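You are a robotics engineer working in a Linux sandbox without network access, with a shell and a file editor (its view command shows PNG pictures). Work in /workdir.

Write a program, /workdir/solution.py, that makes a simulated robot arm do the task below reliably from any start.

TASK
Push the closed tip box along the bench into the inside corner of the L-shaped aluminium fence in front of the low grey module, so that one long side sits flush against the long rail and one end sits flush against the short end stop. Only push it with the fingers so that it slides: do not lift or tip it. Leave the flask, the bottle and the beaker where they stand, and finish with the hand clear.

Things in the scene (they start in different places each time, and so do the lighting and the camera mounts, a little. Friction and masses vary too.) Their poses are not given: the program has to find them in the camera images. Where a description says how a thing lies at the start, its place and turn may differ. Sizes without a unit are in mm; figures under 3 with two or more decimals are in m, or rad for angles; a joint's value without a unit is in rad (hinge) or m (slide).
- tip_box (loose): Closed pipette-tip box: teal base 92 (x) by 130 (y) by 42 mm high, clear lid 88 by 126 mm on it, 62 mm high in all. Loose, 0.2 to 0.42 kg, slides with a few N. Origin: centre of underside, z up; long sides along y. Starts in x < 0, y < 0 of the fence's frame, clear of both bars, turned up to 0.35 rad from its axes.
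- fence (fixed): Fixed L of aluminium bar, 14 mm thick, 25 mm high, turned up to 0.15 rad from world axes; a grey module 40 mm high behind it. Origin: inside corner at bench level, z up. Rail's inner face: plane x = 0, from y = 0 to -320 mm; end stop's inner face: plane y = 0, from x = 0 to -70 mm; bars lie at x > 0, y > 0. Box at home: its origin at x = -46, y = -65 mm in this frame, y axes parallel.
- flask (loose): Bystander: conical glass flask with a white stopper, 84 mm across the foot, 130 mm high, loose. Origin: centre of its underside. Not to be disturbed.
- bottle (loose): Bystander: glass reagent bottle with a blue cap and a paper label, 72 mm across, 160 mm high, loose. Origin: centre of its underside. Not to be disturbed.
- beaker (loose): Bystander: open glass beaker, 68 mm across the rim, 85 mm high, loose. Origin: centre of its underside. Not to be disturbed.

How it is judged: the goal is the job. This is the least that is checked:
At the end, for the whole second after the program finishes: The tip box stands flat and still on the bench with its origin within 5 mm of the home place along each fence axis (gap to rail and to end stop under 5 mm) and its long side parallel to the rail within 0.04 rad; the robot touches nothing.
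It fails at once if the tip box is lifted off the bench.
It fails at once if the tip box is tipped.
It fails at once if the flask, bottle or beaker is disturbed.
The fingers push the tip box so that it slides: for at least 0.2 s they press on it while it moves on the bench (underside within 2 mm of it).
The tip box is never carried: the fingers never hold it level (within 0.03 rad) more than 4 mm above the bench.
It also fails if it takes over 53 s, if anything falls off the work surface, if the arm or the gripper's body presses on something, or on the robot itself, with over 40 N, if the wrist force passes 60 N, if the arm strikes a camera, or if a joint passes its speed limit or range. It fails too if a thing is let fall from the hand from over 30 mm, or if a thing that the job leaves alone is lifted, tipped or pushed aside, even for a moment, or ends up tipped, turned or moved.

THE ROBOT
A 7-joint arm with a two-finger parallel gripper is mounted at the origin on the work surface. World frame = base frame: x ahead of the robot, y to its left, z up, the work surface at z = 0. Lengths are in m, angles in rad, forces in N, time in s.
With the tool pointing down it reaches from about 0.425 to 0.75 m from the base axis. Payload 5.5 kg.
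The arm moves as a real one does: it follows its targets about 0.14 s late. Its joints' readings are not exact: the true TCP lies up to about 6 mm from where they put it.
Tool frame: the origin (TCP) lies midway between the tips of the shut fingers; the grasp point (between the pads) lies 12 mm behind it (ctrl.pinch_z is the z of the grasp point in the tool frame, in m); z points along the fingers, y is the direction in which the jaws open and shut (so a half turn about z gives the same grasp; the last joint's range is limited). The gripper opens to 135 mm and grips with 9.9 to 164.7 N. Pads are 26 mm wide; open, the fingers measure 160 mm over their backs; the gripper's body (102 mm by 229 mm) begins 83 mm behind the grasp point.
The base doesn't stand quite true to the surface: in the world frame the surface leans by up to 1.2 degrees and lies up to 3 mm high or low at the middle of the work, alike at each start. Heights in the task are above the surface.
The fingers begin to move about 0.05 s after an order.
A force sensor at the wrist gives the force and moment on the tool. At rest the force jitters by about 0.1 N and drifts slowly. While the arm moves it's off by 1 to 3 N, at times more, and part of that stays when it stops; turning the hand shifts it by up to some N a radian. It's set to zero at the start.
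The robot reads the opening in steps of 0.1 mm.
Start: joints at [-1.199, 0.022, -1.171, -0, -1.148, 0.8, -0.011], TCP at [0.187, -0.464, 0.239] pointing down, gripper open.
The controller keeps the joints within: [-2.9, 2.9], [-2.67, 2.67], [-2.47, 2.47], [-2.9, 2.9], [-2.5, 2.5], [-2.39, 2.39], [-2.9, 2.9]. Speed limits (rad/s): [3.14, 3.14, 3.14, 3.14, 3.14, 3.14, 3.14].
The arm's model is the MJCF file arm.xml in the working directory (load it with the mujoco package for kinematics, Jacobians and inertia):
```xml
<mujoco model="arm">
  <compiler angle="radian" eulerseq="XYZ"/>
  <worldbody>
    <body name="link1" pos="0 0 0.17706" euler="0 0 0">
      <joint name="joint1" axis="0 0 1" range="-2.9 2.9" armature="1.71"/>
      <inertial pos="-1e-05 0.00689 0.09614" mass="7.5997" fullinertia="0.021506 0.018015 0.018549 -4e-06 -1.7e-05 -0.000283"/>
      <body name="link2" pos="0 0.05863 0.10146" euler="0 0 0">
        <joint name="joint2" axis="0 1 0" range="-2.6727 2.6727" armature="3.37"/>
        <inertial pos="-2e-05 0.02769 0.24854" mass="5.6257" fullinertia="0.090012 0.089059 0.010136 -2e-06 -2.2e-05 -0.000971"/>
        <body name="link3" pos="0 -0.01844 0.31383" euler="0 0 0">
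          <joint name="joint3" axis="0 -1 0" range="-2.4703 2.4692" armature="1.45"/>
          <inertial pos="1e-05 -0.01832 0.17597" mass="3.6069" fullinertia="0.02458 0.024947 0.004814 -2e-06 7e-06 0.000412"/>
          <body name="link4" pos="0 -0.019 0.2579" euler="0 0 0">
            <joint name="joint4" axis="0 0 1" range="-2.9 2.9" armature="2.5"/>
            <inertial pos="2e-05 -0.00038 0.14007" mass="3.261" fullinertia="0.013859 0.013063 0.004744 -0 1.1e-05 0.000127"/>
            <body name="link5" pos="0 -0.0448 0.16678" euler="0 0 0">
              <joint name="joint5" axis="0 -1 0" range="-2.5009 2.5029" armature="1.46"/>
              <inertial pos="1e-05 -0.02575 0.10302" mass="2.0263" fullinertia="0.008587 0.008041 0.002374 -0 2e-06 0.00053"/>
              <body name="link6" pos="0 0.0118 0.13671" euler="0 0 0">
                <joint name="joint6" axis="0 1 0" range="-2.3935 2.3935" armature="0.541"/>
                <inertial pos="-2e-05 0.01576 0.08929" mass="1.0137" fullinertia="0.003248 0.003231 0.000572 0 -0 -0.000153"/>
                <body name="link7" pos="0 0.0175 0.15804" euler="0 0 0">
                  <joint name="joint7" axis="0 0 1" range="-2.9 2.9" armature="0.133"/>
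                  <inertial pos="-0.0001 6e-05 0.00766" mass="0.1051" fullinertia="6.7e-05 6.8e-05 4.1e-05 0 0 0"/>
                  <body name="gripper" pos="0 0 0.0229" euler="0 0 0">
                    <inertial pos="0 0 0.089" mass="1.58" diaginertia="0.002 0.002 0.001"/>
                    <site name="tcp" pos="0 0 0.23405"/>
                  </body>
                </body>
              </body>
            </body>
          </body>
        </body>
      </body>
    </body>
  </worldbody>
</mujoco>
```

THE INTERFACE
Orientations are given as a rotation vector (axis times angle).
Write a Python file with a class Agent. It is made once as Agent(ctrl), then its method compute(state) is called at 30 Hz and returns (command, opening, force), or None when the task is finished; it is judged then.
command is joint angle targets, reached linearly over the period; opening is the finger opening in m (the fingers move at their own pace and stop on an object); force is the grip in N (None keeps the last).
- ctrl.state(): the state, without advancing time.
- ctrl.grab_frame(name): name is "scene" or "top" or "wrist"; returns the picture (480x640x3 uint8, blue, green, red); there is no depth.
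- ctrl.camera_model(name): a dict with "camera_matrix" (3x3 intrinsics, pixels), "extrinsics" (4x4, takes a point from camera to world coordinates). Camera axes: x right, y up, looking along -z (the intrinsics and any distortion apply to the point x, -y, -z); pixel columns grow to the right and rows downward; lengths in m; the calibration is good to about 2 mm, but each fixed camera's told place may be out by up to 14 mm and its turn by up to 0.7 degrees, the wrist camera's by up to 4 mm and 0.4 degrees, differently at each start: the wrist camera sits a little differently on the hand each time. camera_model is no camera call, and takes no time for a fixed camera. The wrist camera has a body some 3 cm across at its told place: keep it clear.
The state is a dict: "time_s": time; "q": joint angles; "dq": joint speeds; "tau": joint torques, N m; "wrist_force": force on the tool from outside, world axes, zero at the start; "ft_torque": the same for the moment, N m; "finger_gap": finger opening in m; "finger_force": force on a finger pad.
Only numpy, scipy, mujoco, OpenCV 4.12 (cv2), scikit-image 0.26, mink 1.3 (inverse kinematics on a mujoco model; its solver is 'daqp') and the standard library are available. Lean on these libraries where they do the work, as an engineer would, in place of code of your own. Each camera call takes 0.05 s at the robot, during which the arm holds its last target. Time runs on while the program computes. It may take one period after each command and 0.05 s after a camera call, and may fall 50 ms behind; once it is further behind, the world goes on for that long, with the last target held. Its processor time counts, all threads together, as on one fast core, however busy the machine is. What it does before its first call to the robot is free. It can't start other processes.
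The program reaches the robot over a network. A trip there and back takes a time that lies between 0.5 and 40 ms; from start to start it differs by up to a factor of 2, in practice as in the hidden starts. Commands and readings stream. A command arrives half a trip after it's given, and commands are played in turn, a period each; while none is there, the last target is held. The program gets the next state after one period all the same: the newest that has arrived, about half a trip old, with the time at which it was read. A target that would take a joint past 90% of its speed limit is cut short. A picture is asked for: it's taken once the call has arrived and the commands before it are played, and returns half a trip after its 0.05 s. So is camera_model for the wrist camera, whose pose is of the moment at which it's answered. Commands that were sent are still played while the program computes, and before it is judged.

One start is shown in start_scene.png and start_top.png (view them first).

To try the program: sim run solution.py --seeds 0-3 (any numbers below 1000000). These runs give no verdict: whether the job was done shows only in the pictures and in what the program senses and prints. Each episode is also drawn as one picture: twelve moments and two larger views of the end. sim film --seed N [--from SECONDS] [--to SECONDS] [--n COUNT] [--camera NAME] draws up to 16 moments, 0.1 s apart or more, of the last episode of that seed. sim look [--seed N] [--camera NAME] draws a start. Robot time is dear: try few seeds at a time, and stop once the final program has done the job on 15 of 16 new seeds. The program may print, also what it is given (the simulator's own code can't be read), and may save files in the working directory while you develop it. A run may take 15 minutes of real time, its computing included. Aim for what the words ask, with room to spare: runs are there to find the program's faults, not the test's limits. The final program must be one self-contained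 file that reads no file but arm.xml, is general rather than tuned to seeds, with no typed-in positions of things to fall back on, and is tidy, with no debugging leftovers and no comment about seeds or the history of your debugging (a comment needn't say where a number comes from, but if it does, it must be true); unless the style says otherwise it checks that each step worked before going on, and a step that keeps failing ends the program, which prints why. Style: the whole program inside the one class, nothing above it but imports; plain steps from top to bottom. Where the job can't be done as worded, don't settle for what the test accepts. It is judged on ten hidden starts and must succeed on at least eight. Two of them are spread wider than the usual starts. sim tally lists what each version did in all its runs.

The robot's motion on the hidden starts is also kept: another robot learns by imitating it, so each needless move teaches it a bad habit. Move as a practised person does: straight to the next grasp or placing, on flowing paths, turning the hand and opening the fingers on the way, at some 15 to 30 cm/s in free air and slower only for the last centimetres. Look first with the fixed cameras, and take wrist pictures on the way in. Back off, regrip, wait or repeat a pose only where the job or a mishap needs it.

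View /workdir/start_scene.png

View /workdir/start_top.png

```bash
cd /workdir; ls -la; sim --help; sim run --help; sim look --help; sim film --help; nproc
```

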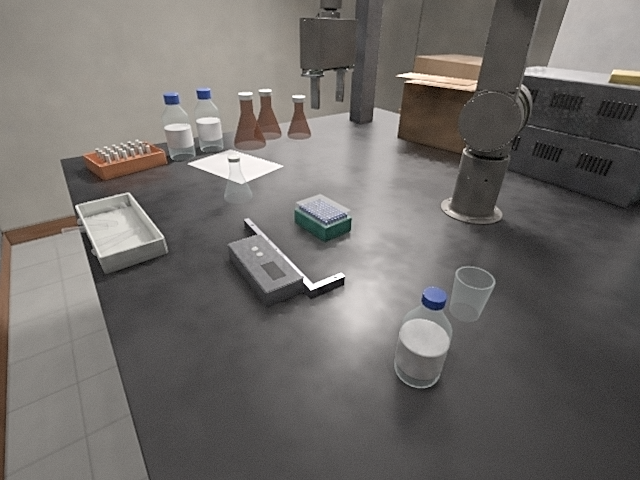

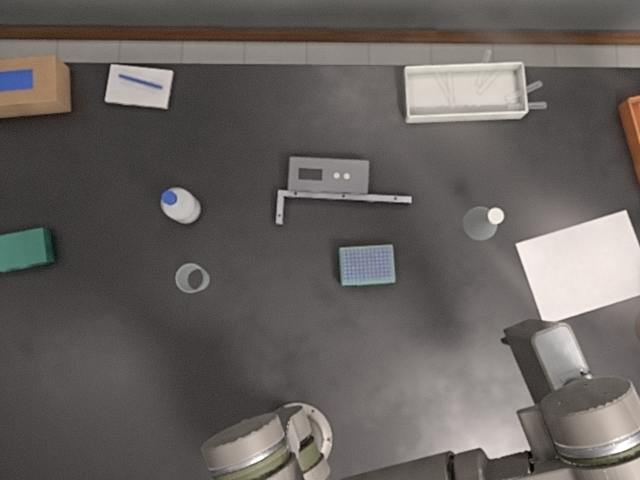

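```text
total 836
drwxr-xr-x  3 agent agent   4096 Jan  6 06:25 .
drwxr-xr-x 23 root  root    4096 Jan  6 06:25 ..
-rw-r--r--  1 agent agent   2418 Jan  1  1970 arm.xml
drwxr-xr-x  2 agent agent   4096 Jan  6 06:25 pics
-rw-r--r--  1 agent agent 428003 Jan  1  1970 start_scene.png
-rw-r--r--  1 agent agent 407277 Jan  1  1970 start_top.png
usage: sim [-h] {run,look,film,tally} ...

positional arguments:
  {run,look,film,tally}

options:
  -h, --help            show this help message and exit
usage: sim run [-h] [--seeds SEEDS] [--film] program

positional arguments:
  program

options:
  -h, --help     show this help message and exit
  --seeds SEEDS
  --film
usage: sim look [-h] [--seed SEED] [--camera CAMERA]

options:
  -h, --help       show this help message and exit
  --seed SEED
  --camera CAMERA
usage: sim film [-h] [--seed SEED] [--from START] [--to STOP] [--n N]
                [--camera CAMERA]

options:
  -h, --help       show this help message and exit
  --seed SEED
  --from START
  --to STOP
  --n N
  --camera CAMERA
4
```

```bash
cd /workdir; for s in 1 2 3; do sim look --seed $s --camera top; done; sim look --seed 1 --camera wrist; ls pics
mkdir -p data
cat > grab.py <<'E'
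import numpy as np, cv2, pickle, time, os
class Agent:
    def __init__(s, ctrl):
        s.c=ctrl
    def compute(s, st):
        d={'st':st}
        for n in ('scene','top','wrist'):
            d[n]=s.c.grab_frame(n); d[n+'_m']=s.c.camera_model(n)
        k=len(os.listdir('data'))
        pickle.dump(d,open(f'data/g{k}.pkl','wb'))
        np.set_printoptions(precision=4,suppress=True)
        print(k,st,{n:d[n+'_m'] for n in ('scene','top','wrist')})
        return None
E
sim run grab.py --seeds 0; ls data
```

```text
picture: /workdir/pics/look_1.png
picture: /workdir/pics/look_2.png
picture: /workdir/pics/look_3.png
picture: /workdir/pics/look_4.png
look_1.png
look_2.png
look_3.png
look_4.png
seed 0: ran (1.52 s)
  peaks (forces smoothed over 0.04 s; joint_speed as a share of its limit): {'wrist_N': 0.03, 'joint_speed': 0.0}
  printed:
    0 {'time_s': 0.0, 'q': array([-1.1994,  0.023 , -1.1716,  0.0001, -1.1482,  0.8002, -0.0114]), 'dq': array([-0.0021, -0.001 , -0.0021, -0.0001,  0.0016,  0.0036,  0.0004]), 'tau': array([ -0.1597, -51.9422,  39.5646,  -1.6822,   5.897 ,  -0.0662,
             0.0079]), 'wrist_force': array([0., 0., 0.]), 'ft_torque': array([-0.0039, -0.0025, -0.0059]), 'finger_force': 0.0, 'finger_gap': 0.135219} {'scene': {'camera_matrix': array([[352.5427,   0.    , 318.818 ],
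           [  0.    , 352.5427, 244.1539],
           [  0.    ,   0.    ,   1.    ]]), 'extrinsics': array([[-0.8037, -0.3224,  0.5001,  0.9015],
           [ 0.5946, -0.4641,  0.6565,  0.4792],
           [ 0.0205,  0.825 ,  0.5647,  0.4923],
           [ 0.    ,  0.    ,  0.    ,  1.    ]])}, 'top': {'camera_matrix': array([[535.4348,   0.    , 324.7836],
           [  0.    , 535.4348, 233.2725],
           [  0.    ,   0.    ,   1.    ]]), 'extrinsics': array([[-0.013 ,  0.9921, -0.1245,  0.3497],
           [-0.9999, -0.014 , -0.0067, -0.0809],
           [-0.0084,  0.1244,  0.9922,  1.3365],
           [ 0.    ,  0.    ,  0.    ,  1.    ]])}, 'wrist': {'camera_matrix': array([[503.1043,   0.    , 318.5907],
           [  0.    , 503.1043, 232.2995],
           [  0.    ,   0.    ,   1.    ]]), 'extrinsics': array([[ 0.9275, -0.3595, -0.1022,  0.1705],
           [ 0.3738,  0.8924,  0.2527, -0.3775],
           [ 0.0004, -0.2726,  0.9621,  0.4322],
           [ 0.    ,  0.    ,  0.    ,  1.    ]])}}
1 run
g0.pkl
```

```bash
cd /workdir; sim run grab.py --seeds 1-11 | grep seed; python -c "
import pickle,cv2,numpy as np
D=[pickle.load(open(f'data/g{k}.pkl','rb')) for k in range(12)]
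for n in ('top','scene'):
  cv2.imwrite(f'pics/m_{n}.png',np.vstack([np.hstack([d[n] for d in D[r*3:r*3+3]]) for r in range(4)]))
for d in D: print(d['top_m']['extrinsics'][:3,3].round(3),d['scene_m']['extrinsics'][:3,3].round(3),d['wrist_m']['extrinsics'][:3,3].round(4), d['top_m']['camera_matrix'][0,0],d['top_m'].keys())
"
```

View /workdir/pics/m_top.png

View /workdir/pics/m_scene.png

View /workdir/pics/look_4.png

```text
seed 1: ran (1.52 s)
seed 2: ran (1.57 s)
seed 3: ran (1.53 s)
seed 4: ran (1.53 s)
seed 5: ran (1.53 s)
seed 6: ran (1.52 s)
seed 7: ran (1.57 s)
seed 8: ran (1.54 s)
seed 9: ran (1.57 s)
seed 10: ran (1.53 s)
seed 11: ran (1.56 s)
[ 0.35  -0.081  1.336] [0.901 0.479 0.492] [ 0.1705 -0.3775  0.4322] 535.4347656802986 dict_keys(['camera_matrix', 'extrinsics'])
[ 0.341 -0.054  1.366] [0.918 0.492 0.47 ] [ 0.1705 -0.3775  0.4322] 535.4347656802986 dict_keys(['camera_matrix', 'extrinsics'])
[ 0.322 -0.067  1.351] [0.908 0.461 0.446] [ 0.1705 -0.3775  0.4322] 535.4347656802986 dict_keys(['camera_matrix', 'extrinsics'])
[ 0.353 -0.071  1.365] [0.92  0.478 0.472] [ 0.1705 -0.3775  0.4322] 535.4347656802986 dict_keys(['camera_matrix', 'extrinsics'])
[ 0.325 -0.082  1.351] [0.917 0.501 0.479] [ 0.1705 -0.3775  0.4322] 535.4347656802986 dict_keys(['camera_matrix', 'extrinsics'])
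[ 0.336 -0.058  1.341] [0.912 0.472 0.475] [ 0.1705 -0.3775  0.4322] 535.4347656802986 dict_keys(['camera_matrix', 'extrinsics'])
[ 0.317 -0.081  1.337] [0.894 0.469 0.448] [ 0.1705 -0.3775  0.4322] 535.4347656802986 dict_keys(['camera_matrix', 'extrinsics'])
[ 0.36  -0.082  1.349] [0.905 0.48  0.484] [ 0.1705 -0.3775  0.4322] 535.4347656802986 dict_keys(['camera_matrix', 'extrinsics'])
[ 0.358 -0.065  1.354] [0.939 0.484 0.448] [ 0.1705 -0.3775  0.4322] 535.4347656802986 dict_keys(['camera_matrix', 'extrinsics'])
[ 0.364 -0.085  1.363] [0.905 0.492 0.474] [ 0.1705 -0.3775  0.4322] 535.4347656802986 dict_keys(['camera_matrix', 'extrinsics'])
[ 0.342 -0.066  1.36 ] [0.904 0.491 0.461] [ 0.1705 -0.3775  0.4322] 535.4347656802986 dict_keys(['camera_matrix', 'extrinsics'])
[ 0.329 -0.079  1.365] [0.895 0.498 0.471] [ 0.1705 -0.3775  0.4322] 535.4347656802986 dict_keys(['camera_matrix', 'extrinsics'])
```

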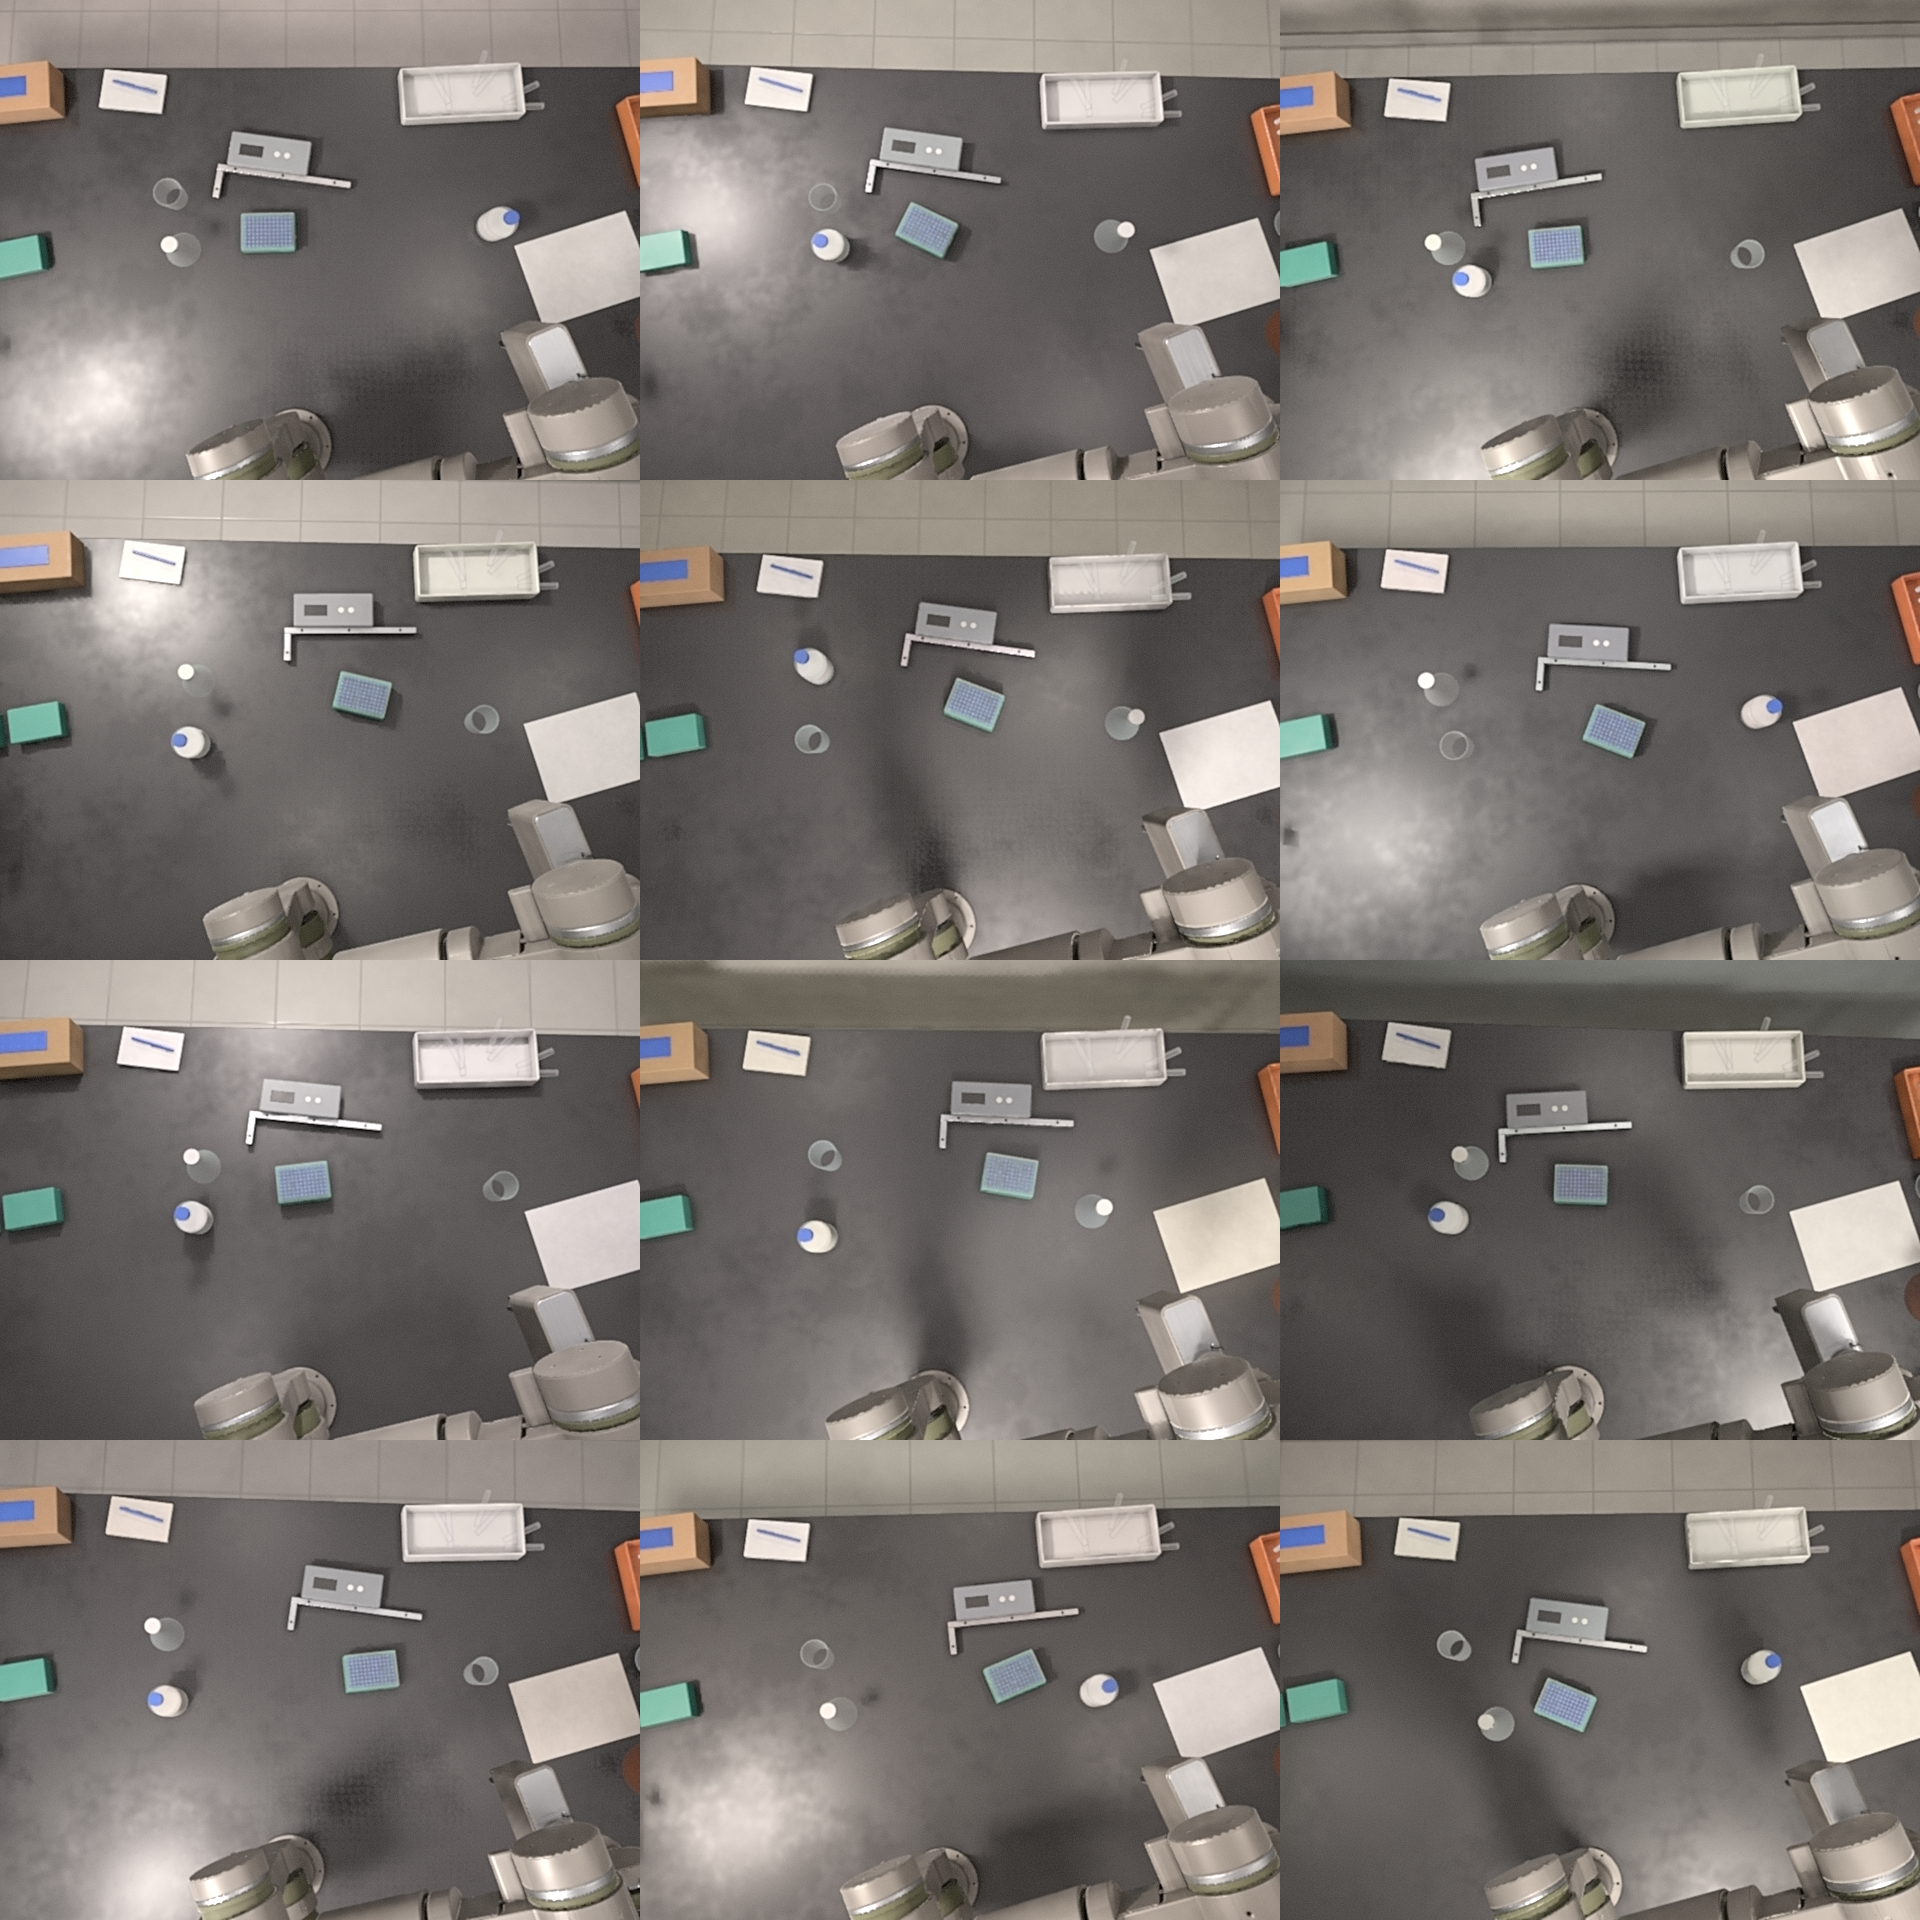

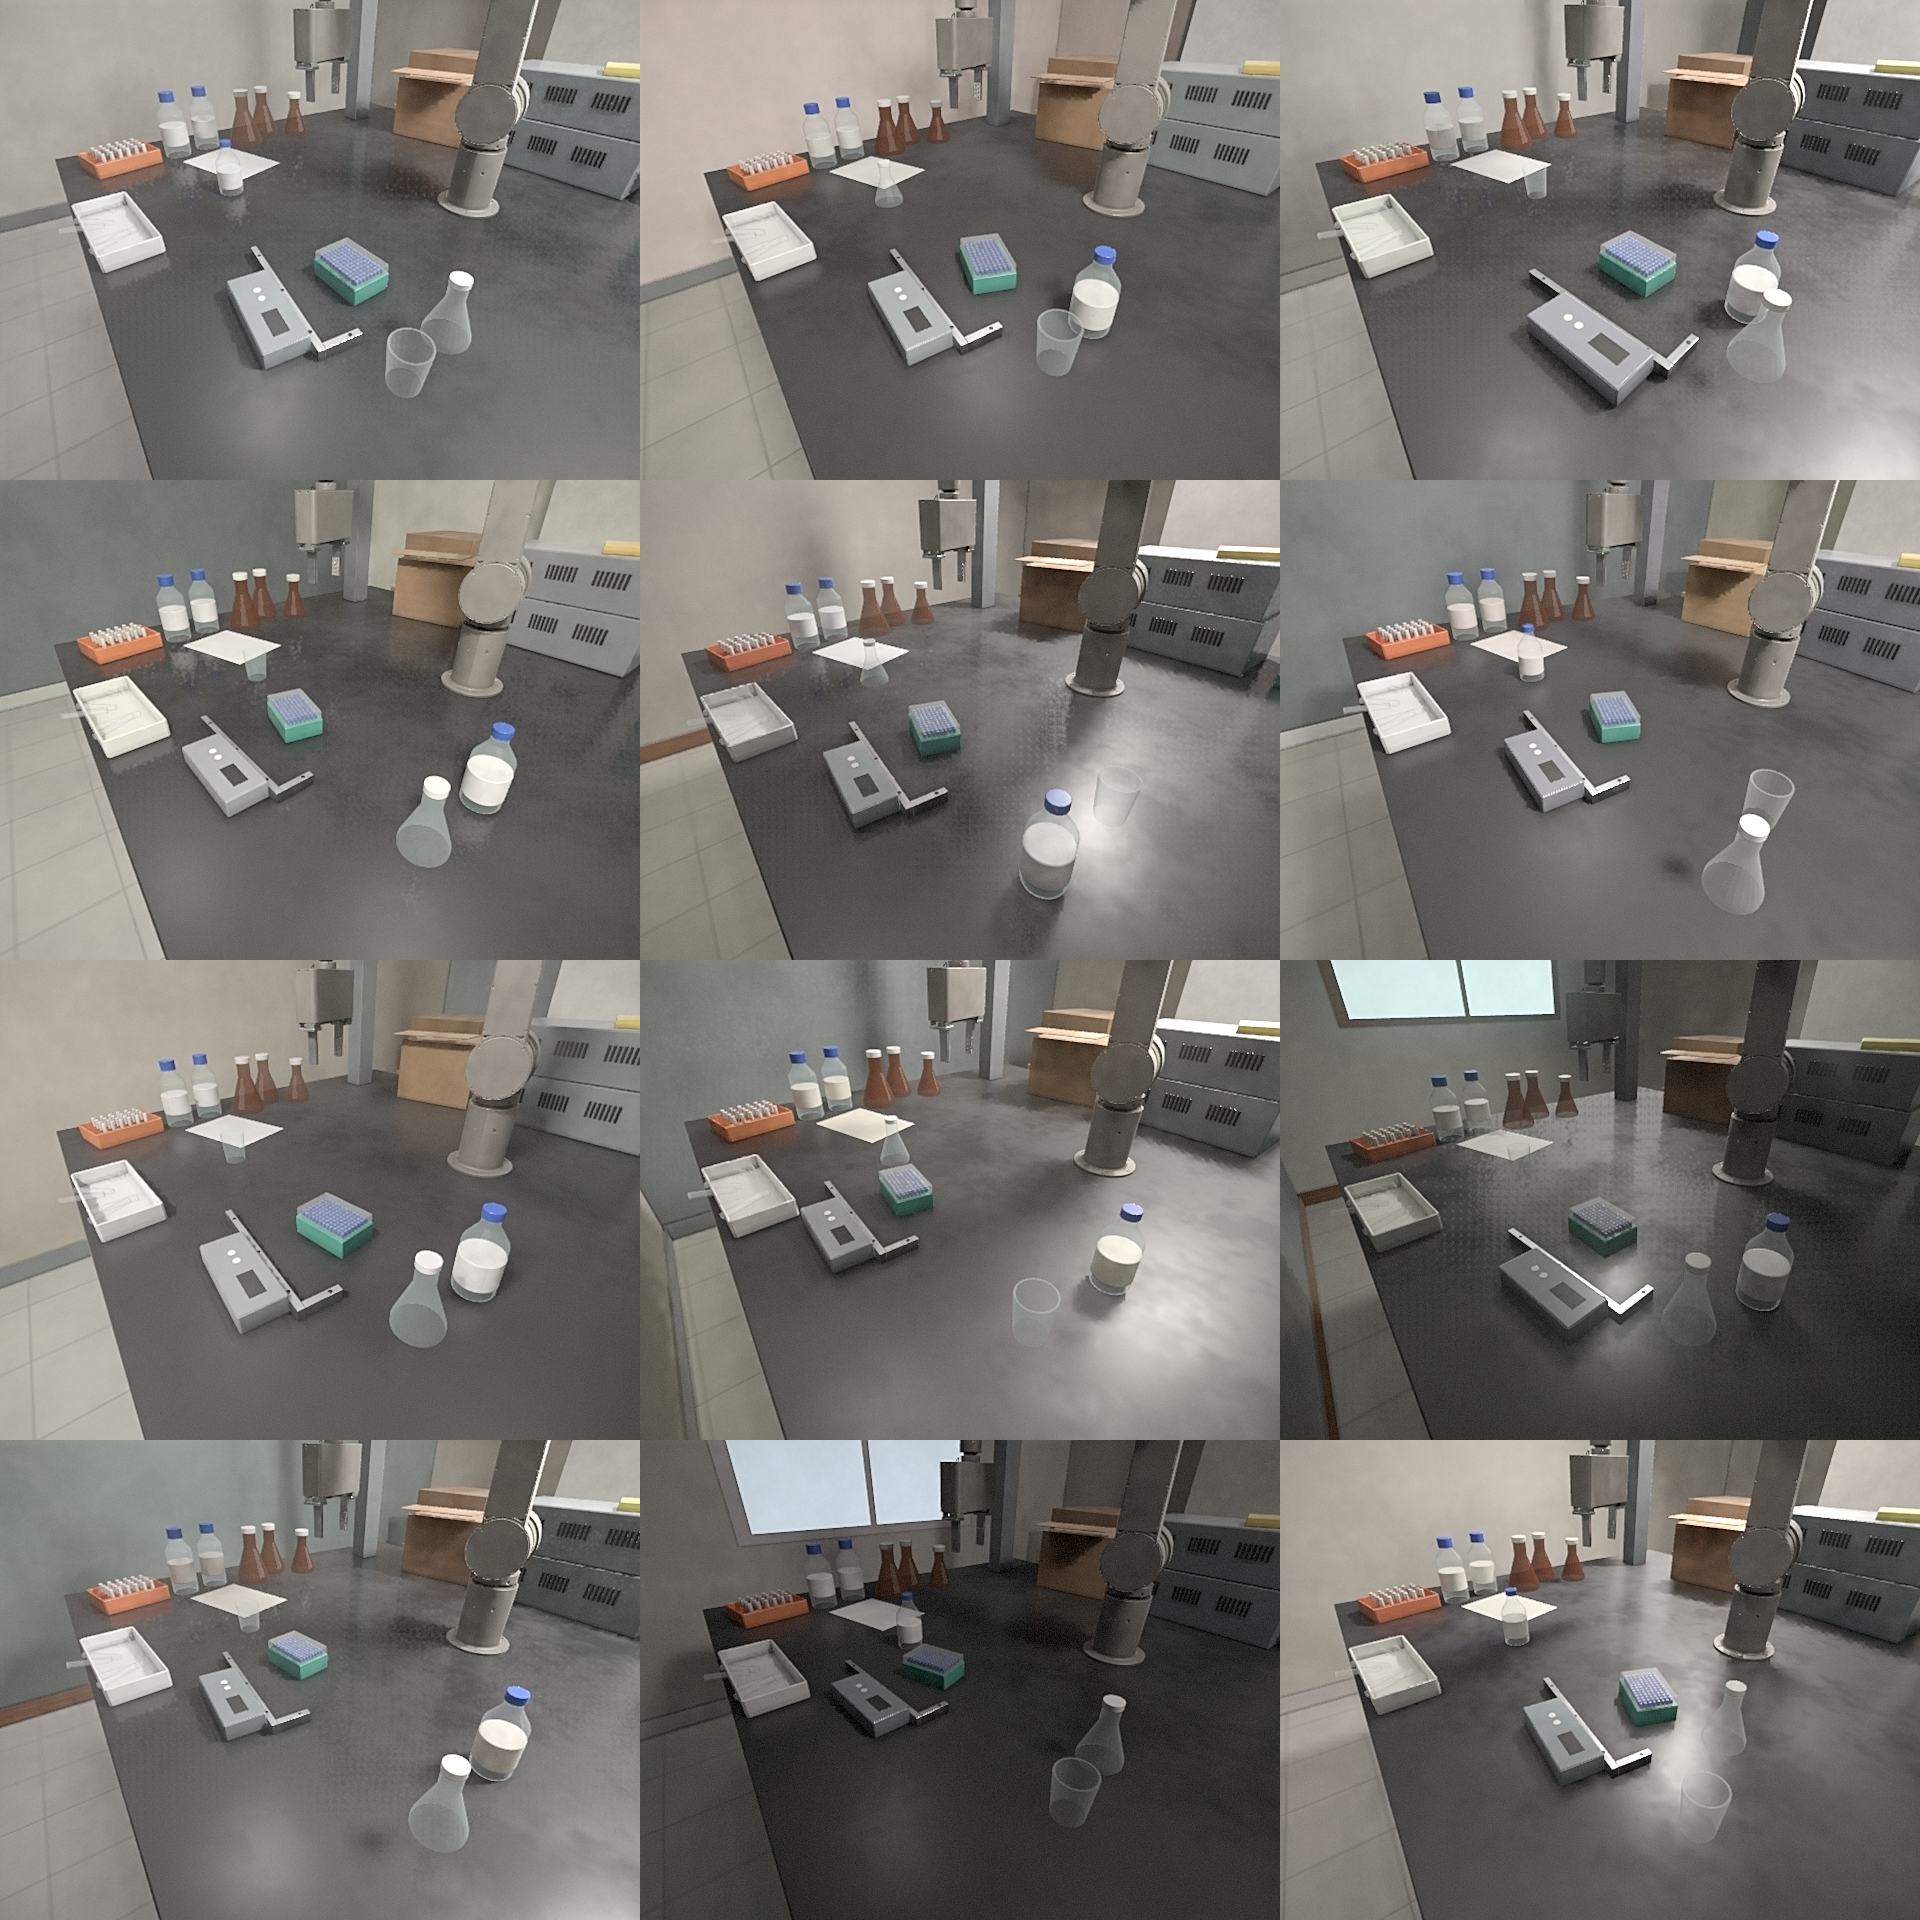

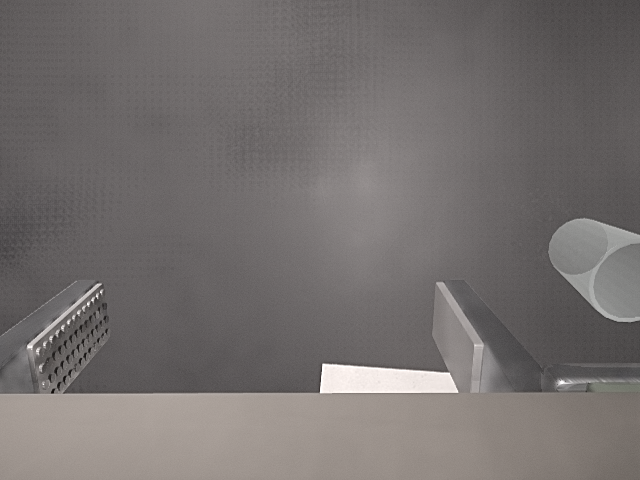

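```bash
cd /workdir; mkdir -p looks; for s in $(seq 100 147); do p=$(sim look --seed $s --camera top | awk '{print $2}'); mv $p looks/t$s.png; done
python -c "
import pickle,cv2,numpy as np,glob
D=[pickle.load(open(f'data/g{k}.pkl','rb')) for k in (1,7,8,10)]
I=[cv2.resize(d['top'][110:270,200:440],None,fx=4,fy=4,interpolation=cv2.INTER_CUBIC) for d in D]
cv2.imwrite('pics/z.png',np.vstack([np.hstack(I[:2]),np.hstack(I[2:])]))
L=[cv2.imread(f)[90:330,120:560] for f in sorted(glob.glob('looks/*'))]
cv2.imwrite('pics/l.png',cv2.resize(np.vstack([np.hstack(L[r*6:r*6+6]) for r in range(8)]),None,fx=.75,fy=.75,interpolation=cv2.INTER_AREA))
"
```

View /workdir/pics/z.png

View /workdir/pics/l.png

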